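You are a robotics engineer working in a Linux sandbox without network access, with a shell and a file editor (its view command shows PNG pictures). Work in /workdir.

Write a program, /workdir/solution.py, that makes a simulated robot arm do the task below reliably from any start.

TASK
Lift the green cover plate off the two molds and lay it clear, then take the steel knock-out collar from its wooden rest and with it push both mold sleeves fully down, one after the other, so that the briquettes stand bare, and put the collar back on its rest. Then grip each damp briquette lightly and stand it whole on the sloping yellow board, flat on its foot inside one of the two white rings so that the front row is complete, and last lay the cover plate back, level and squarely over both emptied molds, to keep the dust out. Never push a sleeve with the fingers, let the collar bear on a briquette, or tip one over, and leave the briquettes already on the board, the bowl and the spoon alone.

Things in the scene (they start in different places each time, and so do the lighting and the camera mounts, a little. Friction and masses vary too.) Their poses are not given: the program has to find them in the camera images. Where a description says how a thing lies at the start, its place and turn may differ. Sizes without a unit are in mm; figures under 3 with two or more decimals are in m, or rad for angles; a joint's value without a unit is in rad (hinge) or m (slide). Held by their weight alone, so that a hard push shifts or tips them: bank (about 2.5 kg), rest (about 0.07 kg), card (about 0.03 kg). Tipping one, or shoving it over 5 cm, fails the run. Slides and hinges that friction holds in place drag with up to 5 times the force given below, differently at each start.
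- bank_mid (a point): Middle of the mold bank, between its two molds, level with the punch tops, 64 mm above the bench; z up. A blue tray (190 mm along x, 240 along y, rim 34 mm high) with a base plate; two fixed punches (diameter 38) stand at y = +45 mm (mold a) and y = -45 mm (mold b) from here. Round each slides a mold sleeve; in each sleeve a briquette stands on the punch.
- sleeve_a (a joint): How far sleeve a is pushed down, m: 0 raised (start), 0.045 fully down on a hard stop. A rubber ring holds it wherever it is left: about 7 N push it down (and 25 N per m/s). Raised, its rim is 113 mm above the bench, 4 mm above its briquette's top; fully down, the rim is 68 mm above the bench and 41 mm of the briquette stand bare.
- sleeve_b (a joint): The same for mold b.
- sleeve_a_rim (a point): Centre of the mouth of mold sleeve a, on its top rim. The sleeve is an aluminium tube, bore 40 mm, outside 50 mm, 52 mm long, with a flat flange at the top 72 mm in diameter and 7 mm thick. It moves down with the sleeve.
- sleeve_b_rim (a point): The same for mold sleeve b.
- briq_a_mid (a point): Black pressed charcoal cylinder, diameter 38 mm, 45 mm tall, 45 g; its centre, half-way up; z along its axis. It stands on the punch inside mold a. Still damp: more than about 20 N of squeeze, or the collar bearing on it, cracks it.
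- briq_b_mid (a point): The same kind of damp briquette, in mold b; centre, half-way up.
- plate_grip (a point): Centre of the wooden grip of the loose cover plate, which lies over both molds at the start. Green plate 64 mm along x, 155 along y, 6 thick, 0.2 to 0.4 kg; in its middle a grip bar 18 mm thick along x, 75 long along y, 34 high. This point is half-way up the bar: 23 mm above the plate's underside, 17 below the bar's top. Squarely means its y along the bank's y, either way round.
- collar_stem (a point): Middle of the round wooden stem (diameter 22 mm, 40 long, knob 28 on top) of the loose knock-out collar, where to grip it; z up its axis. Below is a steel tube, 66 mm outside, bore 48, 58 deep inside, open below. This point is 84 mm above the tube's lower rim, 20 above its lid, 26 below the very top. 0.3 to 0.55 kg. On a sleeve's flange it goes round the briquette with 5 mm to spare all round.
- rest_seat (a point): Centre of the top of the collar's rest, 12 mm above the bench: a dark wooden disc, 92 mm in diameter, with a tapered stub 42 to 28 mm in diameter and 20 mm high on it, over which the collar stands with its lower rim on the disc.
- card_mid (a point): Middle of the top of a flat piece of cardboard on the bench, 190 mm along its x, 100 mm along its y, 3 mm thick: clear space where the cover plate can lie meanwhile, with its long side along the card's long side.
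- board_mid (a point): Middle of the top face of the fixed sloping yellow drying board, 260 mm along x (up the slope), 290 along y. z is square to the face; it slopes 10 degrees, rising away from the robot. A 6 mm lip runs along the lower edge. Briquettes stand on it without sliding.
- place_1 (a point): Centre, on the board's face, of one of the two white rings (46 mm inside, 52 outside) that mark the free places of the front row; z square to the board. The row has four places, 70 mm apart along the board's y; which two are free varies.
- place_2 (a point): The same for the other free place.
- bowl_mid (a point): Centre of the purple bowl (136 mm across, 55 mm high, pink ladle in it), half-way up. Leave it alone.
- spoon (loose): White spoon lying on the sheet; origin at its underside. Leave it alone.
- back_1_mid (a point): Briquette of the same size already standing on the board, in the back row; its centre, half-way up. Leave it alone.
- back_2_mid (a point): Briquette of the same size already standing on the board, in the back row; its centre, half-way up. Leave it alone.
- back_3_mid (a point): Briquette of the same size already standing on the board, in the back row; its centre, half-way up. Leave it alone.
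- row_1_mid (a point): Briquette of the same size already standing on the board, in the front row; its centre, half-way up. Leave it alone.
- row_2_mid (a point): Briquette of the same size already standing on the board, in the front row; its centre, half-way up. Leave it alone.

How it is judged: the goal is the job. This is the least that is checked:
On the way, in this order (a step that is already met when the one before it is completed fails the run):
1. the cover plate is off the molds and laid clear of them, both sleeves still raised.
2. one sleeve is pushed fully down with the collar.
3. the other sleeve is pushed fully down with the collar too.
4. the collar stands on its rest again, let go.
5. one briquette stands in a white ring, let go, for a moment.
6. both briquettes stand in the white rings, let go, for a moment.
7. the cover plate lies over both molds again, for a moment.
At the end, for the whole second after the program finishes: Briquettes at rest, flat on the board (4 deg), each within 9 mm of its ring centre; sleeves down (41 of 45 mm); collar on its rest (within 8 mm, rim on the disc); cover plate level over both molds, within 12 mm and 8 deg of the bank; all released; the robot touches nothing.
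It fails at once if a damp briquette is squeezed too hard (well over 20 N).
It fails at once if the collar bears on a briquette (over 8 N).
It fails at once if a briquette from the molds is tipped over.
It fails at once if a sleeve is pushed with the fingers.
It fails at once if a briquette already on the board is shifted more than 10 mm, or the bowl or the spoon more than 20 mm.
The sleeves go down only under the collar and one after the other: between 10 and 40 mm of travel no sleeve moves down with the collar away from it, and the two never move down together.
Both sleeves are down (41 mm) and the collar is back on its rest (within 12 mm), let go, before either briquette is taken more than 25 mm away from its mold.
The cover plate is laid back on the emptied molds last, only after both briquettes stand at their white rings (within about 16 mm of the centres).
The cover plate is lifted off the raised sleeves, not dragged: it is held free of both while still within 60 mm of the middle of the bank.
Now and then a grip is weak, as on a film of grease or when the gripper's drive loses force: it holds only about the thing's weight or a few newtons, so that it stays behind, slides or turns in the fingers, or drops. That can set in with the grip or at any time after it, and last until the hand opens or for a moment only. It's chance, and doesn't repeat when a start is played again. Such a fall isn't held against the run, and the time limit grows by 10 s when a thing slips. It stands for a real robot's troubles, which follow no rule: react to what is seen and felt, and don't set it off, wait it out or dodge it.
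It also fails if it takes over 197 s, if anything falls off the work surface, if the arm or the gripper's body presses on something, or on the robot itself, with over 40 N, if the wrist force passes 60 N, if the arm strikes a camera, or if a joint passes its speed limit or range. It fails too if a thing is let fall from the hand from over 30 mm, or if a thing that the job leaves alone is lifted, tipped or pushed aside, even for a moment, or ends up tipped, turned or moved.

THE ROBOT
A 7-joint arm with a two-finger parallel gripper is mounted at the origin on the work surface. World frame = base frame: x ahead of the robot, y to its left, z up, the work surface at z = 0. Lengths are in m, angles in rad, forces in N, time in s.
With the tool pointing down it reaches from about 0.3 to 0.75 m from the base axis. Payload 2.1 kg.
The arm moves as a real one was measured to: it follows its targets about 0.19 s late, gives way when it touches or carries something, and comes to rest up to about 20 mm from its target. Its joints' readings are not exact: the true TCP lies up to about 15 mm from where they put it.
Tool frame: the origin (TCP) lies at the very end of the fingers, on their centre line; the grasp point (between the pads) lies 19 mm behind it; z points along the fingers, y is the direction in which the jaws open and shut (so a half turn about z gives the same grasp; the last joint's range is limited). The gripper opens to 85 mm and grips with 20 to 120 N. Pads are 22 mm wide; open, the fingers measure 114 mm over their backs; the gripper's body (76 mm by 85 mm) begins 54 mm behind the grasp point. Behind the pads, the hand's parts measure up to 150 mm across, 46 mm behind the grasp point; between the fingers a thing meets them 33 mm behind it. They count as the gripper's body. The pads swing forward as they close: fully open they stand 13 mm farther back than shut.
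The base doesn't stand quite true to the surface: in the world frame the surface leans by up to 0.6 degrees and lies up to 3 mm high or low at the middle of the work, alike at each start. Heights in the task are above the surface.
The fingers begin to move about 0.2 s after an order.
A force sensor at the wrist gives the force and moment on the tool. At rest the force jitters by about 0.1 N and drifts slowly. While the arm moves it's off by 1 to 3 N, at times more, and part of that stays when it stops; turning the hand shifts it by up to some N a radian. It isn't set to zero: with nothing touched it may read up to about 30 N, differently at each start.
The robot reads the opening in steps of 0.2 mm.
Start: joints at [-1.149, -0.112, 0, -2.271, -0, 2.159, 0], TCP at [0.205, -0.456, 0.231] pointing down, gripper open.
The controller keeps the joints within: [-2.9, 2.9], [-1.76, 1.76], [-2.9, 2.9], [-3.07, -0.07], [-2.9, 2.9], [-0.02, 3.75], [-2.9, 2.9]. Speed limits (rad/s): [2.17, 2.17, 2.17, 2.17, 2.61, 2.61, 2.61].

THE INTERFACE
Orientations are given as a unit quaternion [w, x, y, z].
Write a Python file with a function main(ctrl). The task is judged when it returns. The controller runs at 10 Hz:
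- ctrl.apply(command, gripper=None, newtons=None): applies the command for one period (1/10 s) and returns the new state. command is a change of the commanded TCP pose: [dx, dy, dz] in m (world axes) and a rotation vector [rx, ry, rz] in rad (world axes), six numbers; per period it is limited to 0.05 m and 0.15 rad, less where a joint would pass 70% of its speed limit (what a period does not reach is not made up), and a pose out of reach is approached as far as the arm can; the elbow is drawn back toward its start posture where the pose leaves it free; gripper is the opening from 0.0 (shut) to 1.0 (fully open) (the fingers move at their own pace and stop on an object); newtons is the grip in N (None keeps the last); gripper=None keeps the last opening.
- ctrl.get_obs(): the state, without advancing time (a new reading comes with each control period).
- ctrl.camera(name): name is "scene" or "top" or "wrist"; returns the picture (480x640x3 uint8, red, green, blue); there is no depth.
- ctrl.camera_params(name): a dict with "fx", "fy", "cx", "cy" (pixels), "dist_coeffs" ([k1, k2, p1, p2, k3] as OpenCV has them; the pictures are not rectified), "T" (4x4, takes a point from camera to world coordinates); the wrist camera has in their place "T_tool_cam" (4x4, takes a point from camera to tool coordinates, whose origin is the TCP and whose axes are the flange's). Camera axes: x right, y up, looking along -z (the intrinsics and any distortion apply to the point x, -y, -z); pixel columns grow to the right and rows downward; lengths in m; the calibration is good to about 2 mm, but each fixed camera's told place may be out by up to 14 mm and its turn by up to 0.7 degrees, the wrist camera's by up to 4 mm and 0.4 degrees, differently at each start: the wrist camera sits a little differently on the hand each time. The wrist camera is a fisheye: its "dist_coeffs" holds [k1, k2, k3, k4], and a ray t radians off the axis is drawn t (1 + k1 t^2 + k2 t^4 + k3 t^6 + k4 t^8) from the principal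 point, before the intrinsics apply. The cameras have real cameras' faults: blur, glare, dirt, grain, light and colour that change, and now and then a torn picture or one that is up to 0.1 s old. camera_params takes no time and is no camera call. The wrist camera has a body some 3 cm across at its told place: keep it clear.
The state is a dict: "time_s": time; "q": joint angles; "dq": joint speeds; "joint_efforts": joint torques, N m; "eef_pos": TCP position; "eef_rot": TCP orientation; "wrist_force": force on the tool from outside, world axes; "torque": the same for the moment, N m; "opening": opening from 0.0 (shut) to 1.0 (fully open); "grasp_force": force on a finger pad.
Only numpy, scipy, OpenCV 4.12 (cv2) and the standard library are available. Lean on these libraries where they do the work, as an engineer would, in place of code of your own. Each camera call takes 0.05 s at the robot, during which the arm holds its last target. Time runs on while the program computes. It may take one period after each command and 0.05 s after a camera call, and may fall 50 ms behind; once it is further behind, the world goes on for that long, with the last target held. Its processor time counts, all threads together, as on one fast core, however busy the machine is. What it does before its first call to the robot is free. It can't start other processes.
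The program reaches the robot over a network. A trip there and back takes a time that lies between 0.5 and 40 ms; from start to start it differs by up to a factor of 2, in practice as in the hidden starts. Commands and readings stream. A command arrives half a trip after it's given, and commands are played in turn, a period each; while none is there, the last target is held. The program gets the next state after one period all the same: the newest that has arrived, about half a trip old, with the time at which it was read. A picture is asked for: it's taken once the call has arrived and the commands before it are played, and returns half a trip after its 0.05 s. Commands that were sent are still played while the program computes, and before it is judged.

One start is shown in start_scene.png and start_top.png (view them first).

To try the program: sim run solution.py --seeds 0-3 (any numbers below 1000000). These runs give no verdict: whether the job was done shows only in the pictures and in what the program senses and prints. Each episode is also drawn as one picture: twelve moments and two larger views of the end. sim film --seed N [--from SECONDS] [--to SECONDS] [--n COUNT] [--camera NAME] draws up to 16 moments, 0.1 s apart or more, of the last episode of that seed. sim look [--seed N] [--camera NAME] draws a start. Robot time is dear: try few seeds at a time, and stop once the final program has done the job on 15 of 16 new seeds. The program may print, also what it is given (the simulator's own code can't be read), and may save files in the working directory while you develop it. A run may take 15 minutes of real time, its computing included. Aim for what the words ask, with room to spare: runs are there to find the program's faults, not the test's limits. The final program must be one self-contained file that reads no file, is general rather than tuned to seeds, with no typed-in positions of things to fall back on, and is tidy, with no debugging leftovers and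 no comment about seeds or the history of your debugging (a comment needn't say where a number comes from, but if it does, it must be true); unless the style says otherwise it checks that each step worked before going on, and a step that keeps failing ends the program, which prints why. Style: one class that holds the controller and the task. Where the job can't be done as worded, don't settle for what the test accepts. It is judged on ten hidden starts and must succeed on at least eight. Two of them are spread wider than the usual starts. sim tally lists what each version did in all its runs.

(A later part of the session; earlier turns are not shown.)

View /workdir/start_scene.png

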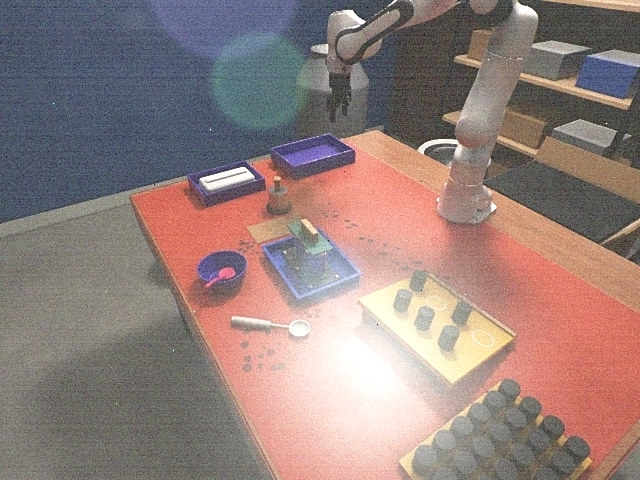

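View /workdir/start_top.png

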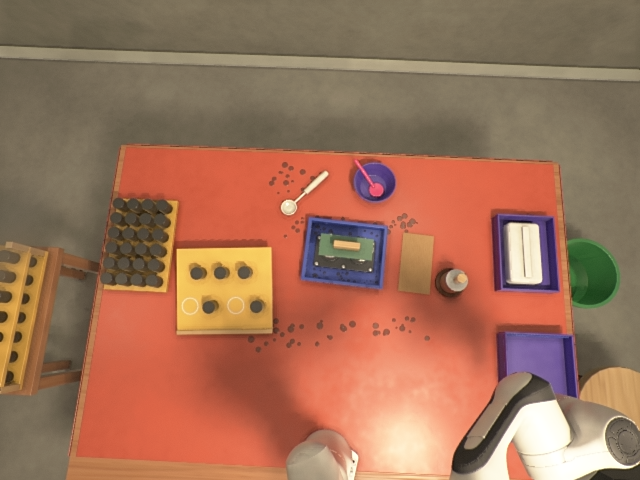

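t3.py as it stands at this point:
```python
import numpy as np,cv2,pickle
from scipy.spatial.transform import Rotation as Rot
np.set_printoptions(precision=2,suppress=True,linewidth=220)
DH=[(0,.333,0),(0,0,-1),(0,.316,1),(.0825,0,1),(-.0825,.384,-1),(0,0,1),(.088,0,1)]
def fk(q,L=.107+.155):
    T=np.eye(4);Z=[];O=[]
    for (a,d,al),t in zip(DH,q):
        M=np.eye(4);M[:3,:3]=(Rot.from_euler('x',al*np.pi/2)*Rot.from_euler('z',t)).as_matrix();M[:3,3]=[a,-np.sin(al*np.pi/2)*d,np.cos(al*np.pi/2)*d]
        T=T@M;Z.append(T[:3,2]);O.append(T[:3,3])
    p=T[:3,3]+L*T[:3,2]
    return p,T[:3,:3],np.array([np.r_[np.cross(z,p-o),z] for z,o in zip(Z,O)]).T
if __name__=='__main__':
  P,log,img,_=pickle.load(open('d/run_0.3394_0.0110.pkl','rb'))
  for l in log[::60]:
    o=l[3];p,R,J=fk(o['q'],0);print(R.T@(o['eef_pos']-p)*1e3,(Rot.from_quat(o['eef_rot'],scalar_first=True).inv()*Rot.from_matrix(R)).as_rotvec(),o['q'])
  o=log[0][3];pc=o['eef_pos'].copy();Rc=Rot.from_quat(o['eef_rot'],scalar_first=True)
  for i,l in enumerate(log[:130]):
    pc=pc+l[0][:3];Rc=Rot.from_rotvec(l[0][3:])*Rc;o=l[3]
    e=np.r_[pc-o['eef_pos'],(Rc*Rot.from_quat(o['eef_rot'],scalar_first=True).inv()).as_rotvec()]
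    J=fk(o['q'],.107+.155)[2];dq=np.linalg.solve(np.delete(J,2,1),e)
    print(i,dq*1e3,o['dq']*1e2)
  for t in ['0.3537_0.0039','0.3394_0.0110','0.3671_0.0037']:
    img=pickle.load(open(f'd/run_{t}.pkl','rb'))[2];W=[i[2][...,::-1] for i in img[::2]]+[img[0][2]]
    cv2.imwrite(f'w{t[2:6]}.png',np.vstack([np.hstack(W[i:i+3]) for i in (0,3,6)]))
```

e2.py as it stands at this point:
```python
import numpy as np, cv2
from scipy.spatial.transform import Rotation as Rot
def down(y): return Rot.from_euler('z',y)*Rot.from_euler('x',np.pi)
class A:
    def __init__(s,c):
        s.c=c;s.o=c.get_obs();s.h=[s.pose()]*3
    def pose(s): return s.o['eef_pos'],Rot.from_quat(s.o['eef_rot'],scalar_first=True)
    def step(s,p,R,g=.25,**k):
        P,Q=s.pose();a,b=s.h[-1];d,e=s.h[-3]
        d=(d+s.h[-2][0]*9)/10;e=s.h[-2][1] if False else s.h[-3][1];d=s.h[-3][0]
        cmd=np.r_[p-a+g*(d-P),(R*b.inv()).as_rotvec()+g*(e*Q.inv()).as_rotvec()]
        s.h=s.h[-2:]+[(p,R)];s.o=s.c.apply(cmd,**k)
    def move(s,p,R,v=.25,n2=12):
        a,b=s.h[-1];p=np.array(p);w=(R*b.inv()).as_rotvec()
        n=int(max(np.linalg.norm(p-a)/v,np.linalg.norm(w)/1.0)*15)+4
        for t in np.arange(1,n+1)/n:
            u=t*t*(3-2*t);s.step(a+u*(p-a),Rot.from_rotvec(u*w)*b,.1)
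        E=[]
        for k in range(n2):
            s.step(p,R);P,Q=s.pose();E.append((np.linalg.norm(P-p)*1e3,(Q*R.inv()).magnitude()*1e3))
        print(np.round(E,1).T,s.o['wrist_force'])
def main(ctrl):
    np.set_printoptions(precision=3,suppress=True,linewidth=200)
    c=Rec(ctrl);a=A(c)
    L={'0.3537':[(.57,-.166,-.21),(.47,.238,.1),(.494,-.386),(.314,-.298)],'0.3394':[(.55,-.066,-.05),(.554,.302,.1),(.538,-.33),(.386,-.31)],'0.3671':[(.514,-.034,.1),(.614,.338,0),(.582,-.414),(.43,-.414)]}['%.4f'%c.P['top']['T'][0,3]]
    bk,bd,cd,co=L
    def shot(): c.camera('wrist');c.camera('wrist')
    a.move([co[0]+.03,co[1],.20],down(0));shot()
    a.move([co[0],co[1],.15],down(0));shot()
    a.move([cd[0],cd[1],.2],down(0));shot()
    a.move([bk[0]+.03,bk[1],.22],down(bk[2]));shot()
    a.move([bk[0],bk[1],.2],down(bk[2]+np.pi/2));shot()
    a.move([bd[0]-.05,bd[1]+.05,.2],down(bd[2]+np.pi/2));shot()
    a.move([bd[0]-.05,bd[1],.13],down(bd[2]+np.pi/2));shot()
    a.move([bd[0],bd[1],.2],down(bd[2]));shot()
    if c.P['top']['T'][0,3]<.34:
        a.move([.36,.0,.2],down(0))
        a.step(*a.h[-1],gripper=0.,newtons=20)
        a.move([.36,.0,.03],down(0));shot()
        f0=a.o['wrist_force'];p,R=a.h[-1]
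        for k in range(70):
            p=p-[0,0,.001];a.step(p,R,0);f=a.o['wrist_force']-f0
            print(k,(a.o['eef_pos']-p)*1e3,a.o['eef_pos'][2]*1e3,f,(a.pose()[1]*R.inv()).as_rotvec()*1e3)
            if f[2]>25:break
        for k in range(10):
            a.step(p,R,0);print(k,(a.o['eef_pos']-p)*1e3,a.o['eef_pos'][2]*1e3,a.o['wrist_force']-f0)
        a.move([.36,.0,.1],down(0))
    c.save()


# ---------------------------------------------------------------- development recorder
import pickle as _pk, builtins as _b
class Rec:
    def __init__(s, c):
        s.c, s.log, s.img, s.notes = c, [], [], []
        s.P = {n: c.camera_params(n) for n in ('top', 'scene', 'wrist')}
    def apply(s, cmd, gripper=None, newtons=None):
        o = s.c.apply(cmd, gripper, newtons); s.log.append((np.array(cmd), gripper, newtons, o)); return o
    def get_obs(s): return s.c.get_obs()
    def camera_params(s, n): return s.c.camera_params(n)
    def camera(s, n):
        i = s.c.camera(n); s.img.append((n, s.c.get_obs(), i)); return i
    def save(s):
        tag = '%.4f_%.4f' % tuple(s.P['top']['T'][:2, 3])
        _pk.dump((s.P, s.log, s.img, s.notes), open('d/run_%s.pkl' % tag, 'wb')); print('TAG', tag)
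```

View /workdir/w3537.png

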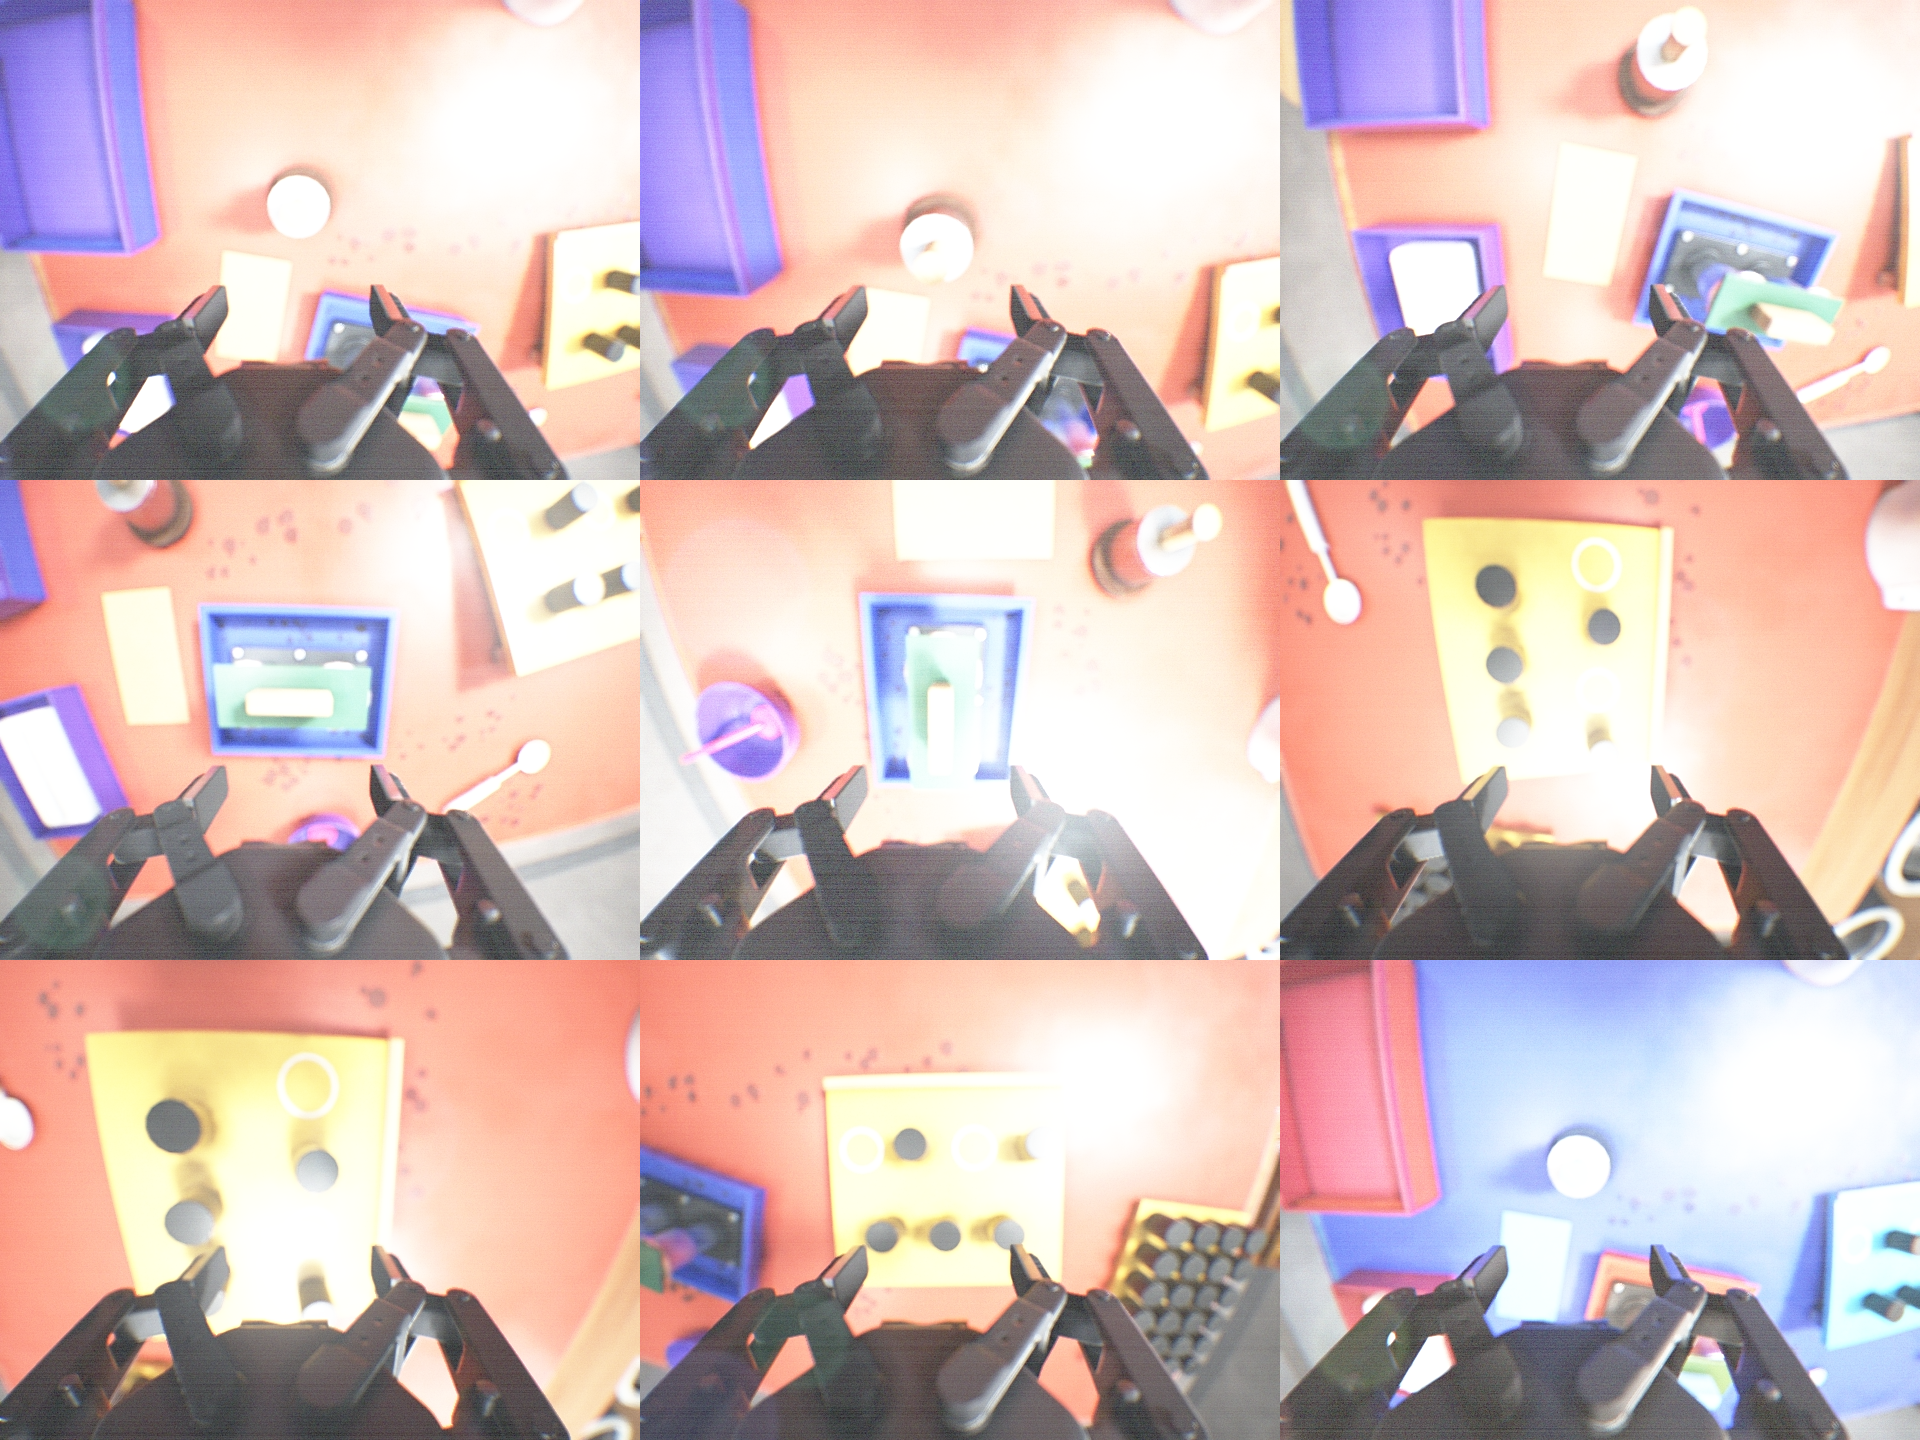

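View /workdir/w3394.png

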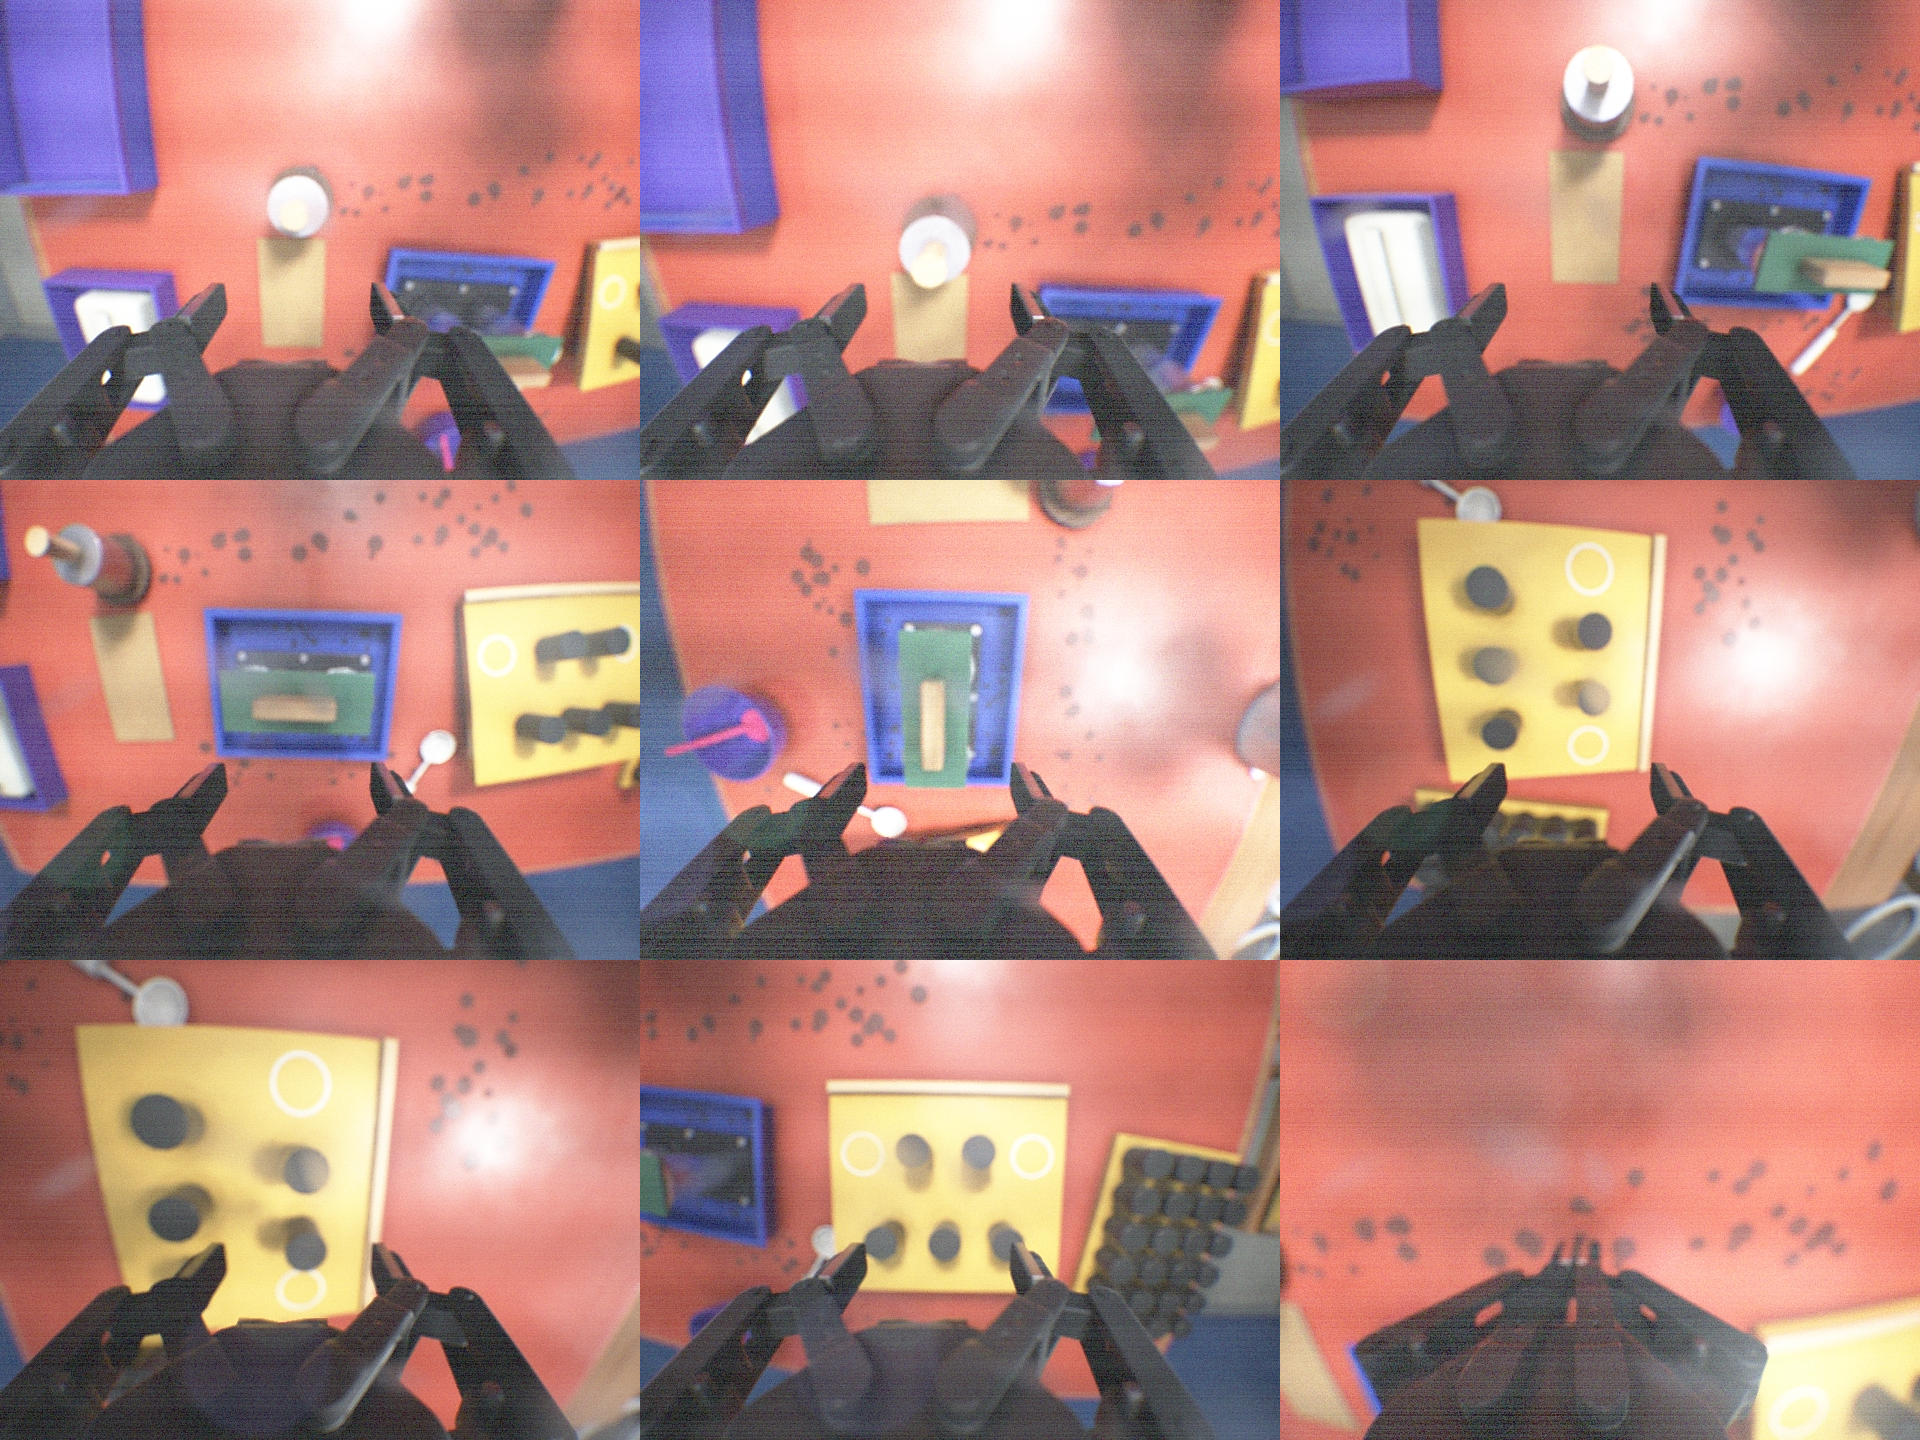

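```bash
cd /workdir; python3 - <<'E'
s=open('e2.py').read()
a=s.index('def main');b=s.index('# ------')
t=open('t3.py').read();fk=t[t.index('DH='):t.index('if __name__')]
open('e3.py','w').write(s[:a]+fk+'''
def main(ctrl):
    c=Rec(ctrl);a=A(c)
    a.move([.55,-.1,.2],down(0),n2=25)
    c.notes.append(len(c.log))
    J=fk(a.o['q'],.2804)[2]
    for v in ([1,0,1,0,1,0,1],[0,1,0,1,0,1,0]):
        d=J@(np.array(v)*np.array([.002,.002,.002,.003,.004,.004,.004]))
        for k in [1]*10+[-1]*20+[1]*20+[-1]*10: c.apply(d*k)
        for k in [0]*5+[4]+[0]*6+[-8]+[0]*6+[4]+[0]*4: c.apply(d*k)
    c.save()
'''+s[b:])
E
sim run e3.py --seeds 1,2 | grep -v '\[ '; python3 -c "import matplotlib"
```

```text
seed 1: ran (23.9 s)
  peaks (forces smoothed over 0.04 s; joint_speed as a share of its limit): {'wrist_N': 1.06, 'joint_speed': 0.14}
  printed:
       1.4  1.5  1.6  1.7  1.7  1.8  1.9  2.   2.   1.8  1.5]
     [25.  21.8 16.8 11.6  7.1  4.1  3.3  3.9  4.5  4.8  4.9  5.1  5.4  5.7
    TAG 0.3431_0.0277
seed 2: ran (23.9 s)
  peaks (forces smoothed over 0.04 s; joint_speed as a share of its limit): {'wrist_N': 1.06, 'joint_speed': 0.14}
  printed:
       1.4  1.5  1.6  1.7  1.7  1.8  1.9  2.   2.   1.8  1.5]
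     [25.  21.8 16.8 11.6  7.1  4.1  3.3  3.9  4.5  4.8  5.   5.1  5.4  5.7
       6.2  6.7  7.1  7.6  8.1  8.5  8.9  9.3  9.3  8.   6.3]] [-0.14947339 -1.04989028 -8.97412358]
    TAG 0.3480_-0.0048
seed 1 drawn, picture: /workdir/pics/film_22_1.png
seed 2 drawn, picture: /workdir/pics/film_22_2.png
2 run
Traceback (most recent call last):
  File "<string>", line 1, in <module>
    import matplotlib
ModuleNotFoundError: No module named 'matplotlib'
```

```bash
cd /workdir; cat > t4.py <<'E'
from t3 import *
P,log,img,n=pickle.load(open('d/run_0.3431_0.0277.pkl','rb'))
L=log[n[0]:];q0=L[0][3]['q'];qc=q0*0;J=fk(q0,.2804)[2];e0=L[0][3]['joint_efforts']
for i,l in enumerate(L):
    qc=qc+np.linalg.pinv(J)@l[0];o=l[3]
    s=[0,2,4,6] if i<84 else [1,3,5]
    if i%2==0 or i%84>58:print(i,qc[s]*1e3,(o['q']-q0)[s]*1e3,(o['joint_efforts']-e0)[s])
E
python3 t4.py
```

```text
0 [1.95 2.05 3.99 4.  ] [0. 0. 0. 0.] [0. 0. 0. 0.]
2 [ 5.84  6.16 11.98 12.01] [ 9.12 -5.28  8.61  0.03] [ 0.07  0.03 -0.    0.15]
4 [ 9.74 10.26 19.97 20.02] [20.64 -8.62 18.64 -0.  ] [-0.19 -0.22 -0.01  0.38]
6 [13.64 14.37 27.96 28.03] [ 31.4  -11.87  28.64   0.02] [-0.17 -0.19  0.01  0.52]
8 [17.53 18.48 35.94 36.04] [ 41.48 -14.91  38.61   0.  ] [-0.13 -0.19  0.    0.7 ]
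10 [17.53 18.48 35.94 36.04] [ 51.45 -17.69  47.98   1.49] [-0.47 -0.53 -0.04  0.74]
12 [13.64 14.37 27.96 28.03] [ 58.09 -24.65  48.55   2.12] [-0.6  -0.64 -0.39  0.51]
14 [ 9.74 10.26 19.97 20.02] [ 58.84 -34.65  48.55   2.13] [-0.07 -0.21 -0.85  0.17]
16 [ 5.84  6.16 11.98 12.01] [ 59.83 -43.56  48.54   2.11] [-0.14 -0.29 -1.3  -0.05]
18 [1.95 2.05 3.99 4.  ] [ 60.98 -51.71  46.16  -0.16] [-0.25 -0.41 -1.42 -0.14]
20 [-1.95 -2.05 -3.99 -4.  ] [ 61.06 -59.87  39.28  -7.46] [-0.22 -0.39 -1.43 -0.12]
22 [ -5.84  -6.16 -11.98 -12.01] [ 61.09 -67.93  31.74 -15.61] [-0.3  -0.37 -1.43 -0.15]
24 [ -9.74 -10.26 -19.97 -20.02] [ 61.08 -75.63  24.05 -23.59] [-0.42 -0.42 -1.45 -0.11]
26 [-13.64 -14.37 -27.96 -28.03] [ 61.07 -83.25  16.3  -31.52] [-0.53 -0.45 -1.46 -0.13]
28 [-17.53 -18.48 -35.94 -36.04] [ 61.09 -90.78   8.52 -39.37] [-0.68 -0.44 -1.47 -0.12]
30 [-17.53 -18.48 -35.94 -36.04] [ 61.08 -98.11   0.95 -47.  ] [-0.53 -0.17 -1.36 -0.12]
32 [-13.64 -14.37 -27.96 -28.03] [ 61.82 -99.73   0.58 -48.29] [ 0.12  0.43 -1.01  0.02]
34 [ -9.74 -10.26 -19.97 -20.02] [ 67.35 -99.73   0.59 -48.28] [-0.09  0.47 -0.54  0.33]
36 [ -5.84  -6.16 -11.98 -12.01] [ 74.75 -99.72   0.58 -48.26] [-0.22  0.58 -0.05  0.55]
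38 [-1.95 -2.05 -3.99 -4.  ] [ 81.55 -99.72   5.45 -48.28] [-0.18  0.78 -0.    0.7 ]
40 [1.95 2.05 3.99 4.  ] [ 87.89 -99.05  13.92 -44.99] [-0.09  0.88 -0.01  0.75]
42 [ 5.84  6.16 11.98 12.01] [ 93.82 -96.82  22.02 -37.45] [-0.17  0.85  0.01  0.75]
44 [ 9.74 10.26 19.97 20.02] [ 99.77 -94.64  30.15 -29.48] [-0.15  0.82 -0.01  0.75]
46 [13.64 14.37 27.96 28.03] [105.68 -92.63  38.33 -21.64] [-0.13  0.85  0.    0.75]
48 [17.53 18.48 35.94 36.04] [111.68 -90.7   46.53 -13.76] [-0.15  0.87 -0.    0.74]
50 [17.53 18.48 35.94 36.04] [117.77 -88.87  54.48  -6.  ] [-0.49  0.5  -0.07  0.75]
52 [13.64 14.37 27.96 28.03] [119.65 -88.83  54.9   -4.64] [-1.37 -0.59 -0.41  0.6 ]
54 [ 9.74 10.26 19.97 20.02] [119.68 -92.28  54.9   -4.66] [-1.52 -0.63 -0.86  0.34]
56 [ 5.84  6.16 11.98 12.01] [119.66 -99.74  54.88  -4.65] [-1.53 -0.46 -1.33  0.06]
58 [1.95 2.05 3.99 4.  ] [ 119.65 -106.57   51.24   -4.63] [-1.75 -0.52 -1.44 -0.1 ]
59 [-0.  0.  0.  0.] [ 119.27 -109.51   47.11   -4.94] [-1.8  -0.58 -1.44 -0.14]
60 [-0.  0.  0.  0.] [ 118.16 -112.     43.19   -7.17] [-1.63 -0.42 -1.4  -0.14]
61 [-0.  0.  0.  0.] [ 116.9  -113.65   41.48   -9.48] [-1.38 -0.24 -1.42 -0.13]
62 [-0.  0.  0.  0.] [ 116.46 -114.31   41.05  -10.42] [-1.48 -0.32 -1.41 -0.12]
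63 [-0.  0.  0.  0.] [ 116.46 -114.32   40.91  -10.43] [-1.49 -0.36 -1.42 -0.16]
64 [-0.  0.  0.  0.] [ 116.47 -114.32   40.86  -10.42] [-1.46 -0.38 -1.45 -0.16]
65 [ 7.79  8.21 15.97 16.02] [ 116.46 -114.33   40.86  -10.43] [-0.73  0.38 -1.1  -0.04]
66 [ 7.79  8.21 15.97 16.02] [ 116.48 -113.25   40.85  -10.43] [ 0.32  1.27 -0.49  0.27]
67 [ 7.79  8.21 15.97 16.02] [ 117.11 -110.42   40.86  -10.43] [-0.33  0.58 -0.48  0.31]
68 [ 7.79  8.21 15.97 16.02] [ 118.54 -109.31   40.85  -10.42] [-0.49  0.49 -0.48  0.34]
69 [ 7.79  8.21 15.97 16.02] [ 119.24 -109.28   40.85  -10.42] [-0.35  0.58 -0.48  0.28]
70 [ 7.79  8.21 15.97 16.02] [ 119.24 -109.28   40.85  -10.44] [-0.33  0.55 -0.5   0.31]
71 [ 7.79  8.21 15.97 16.02] [ 119.21 -109.29   40.87  -10.42] [-0.3   0.54 -0.48  0.32]
72 [ -7.79  -8.21 -15.97 -16.02] [ 119.23 -109.32   40.86  -10.41] [-1.74 -0.97 -1.12  0.08]
73 [ -7.79  -8.21 -15.97 -16.02] [ 119.13 -114.06   34.05  -12.97] [-3.06 -1.79 -1.38 -0.15]
74 [ -7.79  -8.21 -15.97 -16.02] [ 116.12 -122.73   27.48  -21.22] [-1.13  0.12 -1.41 -0.12]
75 [ -7.79  -8.21 -15.97 -16.02] [ 111.82 -126.66   26.24  -27.66] [-0.67  0.4  -1.44 -0.11]
76 [ -7.79  -8.21 -15.97 -16.02] [ 110.27 -127.19   25.86  -29.2 ] [-1.06  0.04 -1.41 -0.14]
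77 [ -7.79  -8.21 -15.97 -16.02] [ 110.28 -127.21   25.69  -29.18] [-1.06  0.03 -1.45 -0.13]
78 [ -7.79  -8.21 -15.97 -16.02] [ 110.27 -127.2    25.61  -29.17] [-1.07  0.05 -1.45 -0.12]
79 [-0.  0.  0.  0.] [ 110.29 -127.17   25.61  -29.21] [-0.31  0.84 -1.1   0.  ]
80 [-0.  0.  0.  0.] [ 110.27 -125.26   25.6   -29.19] [ 0.39  1.3  -0.47  0.32]
81 [-0.  0.  0.  0.] [ 111.02 -121.03   25.61  -29.18] [-0.43  0.39 -0.46  0.41]
82 [-0.  0.  0.  0.] [ 112.52 -119.22   25.61  -29.18] [-0.62  0.31 -0.48  0.39]
83 [-0.  0.  0.  0.] [ 113.06 -119.02   25.61  -29.19] [-0.4   0.51 -0.48  0.35]
84 [2. 3. 4.] [0.02 0.03 0.01] [-0.6   0.2   0.09]
86 [ 6.  9. 12.] [ 0.01  2.13 -0.  ] [-0.39  0.33  0.42]
88 [ 9.99 15.   20.  ] [ 0.02  7.49 -0.01] [-0.04  0.24  0.68]
90 [13.99 21.   28.  ] [ 0.02 12.91  0.  ] [0.29 0.32 1.  ]
92 [17.99 27.   36.  ] [ 0.01 18.05  0.15] [0.58 0.39 1.25]
94 [17.99 27.   36.  ] [ 0.03 21.78  5.65] [0.95 0.25 1.16]
96 [13.99 21.   28.  ] [ 0.02 22.53  5.98] [ 1.   -0.3   0.79]
98 [ 9.99 15.   20.  ] [ 0.07 22.54  5.97] [ 1.2  -1.05  0.29]
100 [ 6.  9. 12.] [ 0.77 22.26  5.96] [ 1.14 -1.54 -0.14]
102 [2. 3. 4.] [ 0.81 18.29  5.32] [ 0.78 -1.48 -0.32]
104 [-2. -3. -4.] [ 0.81 14.5  -1.03] [ 0.45 -1.46 -0.32]
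106 [ -6.  -9. -12.] [ 0.81 11.49 -8.9 ] [ 0.15 -1.56 -0.37]
108 [ -9.99 -15.   -20.  ] [  0.81   8.46 -16.76] [-0.11 -1.62 -0.39]
110 [-13.99 -21.   -28.  ] [  0.8    5.33 -24.58] [-0.41 -1.65 -0.43]
112 [-17.99 -27.   -36.  ] [  0.81   2.12 -32.37] [-0.7  -1.71 -0.45]
114 [-17.99 -27.   -36.  ] [  0.13  -1.59 -39.97] [-0.83 -1.56 -0.39]
116 [-13.99 -21.   -28.  ] [ -1.03  -2.79 -40.36] [-0.7  -1.15 -0.03]
118 [ -9.99 -15.   -20.  ] [ -2.85  -2.78 -40.35] [-0.59 -0.61  0.41]
120 [ -6.  -9. -12.] [ -4.58  -2.79 -40.35] [-0.53  0.04  0.84]
122 [-2. -3. -4.] [ -5.23  -0.85 -39.98] [-0.36  0.22  1.13]
124 [2. 3. 4.] [ -5.23   2.84 -34.02] [-0.01  0.17  1.11]
126 [ 6.  9. 12.] [ -5.22   6.01 -26.24] [0.3  0.23 1.17]
128 [ 9.99 15.   20.  ] [ -5.25   9.   -18.3 ] [0.58 0.3  1.16]
130 [13.99 21.   28.  ] [ -5.23  11.97 -10.35] [0.91 0.34 1.22]
132 [17.99 27.   36.  ] [-5.23 14.9  -2.37] [1.24 0.4  1.26]
134 [17.99 27.   36.  ] [-4.83 18.12  5.41] [1.44 0.26 1.16]
136 [13.99 21.   28.  ] [-3.96 19.14  5.82] [ 1.31 -0.16  0.84]
138 [ 9.99 15.   20.  ] [-2.47 19.14  5.81] [ 1.19 -0.78  0.38]
140 [ 6.  9. 12.] [-1.05 19.13  5.83] [ 1.17 -1.4  -0.13]
142 [2. 3. 4.] [-0.58 17.11  5.15] [ 0.98 -1.51 -0.36]
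143 [-0. -0.  0.] [-0.59 15.31  2.41] [ 0.78 -1.47 -0.34]
144 [-0. -0.  0.] [-0.58 13.58 -1.09] [ 0.58 -1.4  -0.27]
145 [-0. -0.  0.] [-0.59 12.26 -2.57] [ 0.57 -1.37 -0.3 ]
146 [-0. -0.  0.] [-0.58 11.79 -2.88] [ 0.63 -1.47 -0.33]
147 [-0. -0.  0.] [-0.58 11.78 -2.97] [ 0.63 -1.48 -0.35]
148 [-0. -0.  0.] [-0.59 11.79 -2.97] [ 0.62 -1.49 -0.33]
149 [ 8. 12. 16.] [-0.6  11.75 -2.96] [ 0.51 -0.97 -0.01]
150 [ 8. 12. 16.] [-0.6  11.78 -2.98] [0.19 0.07 0.68]
151 [ 8. 12. 16.] [-0.58 11.76 -2.98] [0.2  0.08 0.67]
152 [ 8. 12. 16.] [-0.58 11.77 -2.97] [0.16 0.08 0.68]
153 [ 8. 12. 16.] [-0.59 11.76 -2.98] [0.19 0.08 0.68]
154 [ 8. 12. 16.] [-0.6  11.79 -2.98] [0.18 0.08 0.67]
155 [ 8. 12. 16.] [-0.57 11.76 -2.97] [0.18 0.06 0.67]
156 [ -8. -12. -16.] [-0.59 11.76 -2.97] [ 0.53 -0.99 -0.01]
157 [ -8. -12. -16.] [-0.58 11.39 -9.78] [ 0.26 -1.87 -0.36]
158 [ -8. -12. -16.] [ -0.59   8.51 -17.27] [-0.05 -1.38 -0.3 ]
159 [ -8. -12. -16.] [ -0.58   6.09 -18.27] [-0.06 -1.41 -0.37]
160 [ -8. -12. -16.] [ -0.59   5.34 -18.43] [ 0.01 -1.53 -0.38]
161 [ -8. -12. -16.] [ -0.59   5.3  -18.49] [ 0.05 -1.54 -0.38]
162 [ -8. -12. -16.] [ -0.58   5.31 -18.5 ] [ 0.01 -1.55 -0.41]
163 [-0. -0.  0.] [ -0.59   5.3  -18.49] [-0.13 -1.01 -0.04]
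164 [-0. -0.  0.] [ -0.58   5.31 -18.49] [-0.48  0.01  0.61]
165 [-0. -0.  0.] [ -0.59   5.31 -18.48] [-0.47  0.03  0.64]
166 [-0. -0.  0.] [ -0.57   5.33 -18.51] [-0.46  0.03  0.64]
167 [-0. -0.  0.] [ -0.58   5.31 -18.48] [-0.46  0.03  0.61]
```

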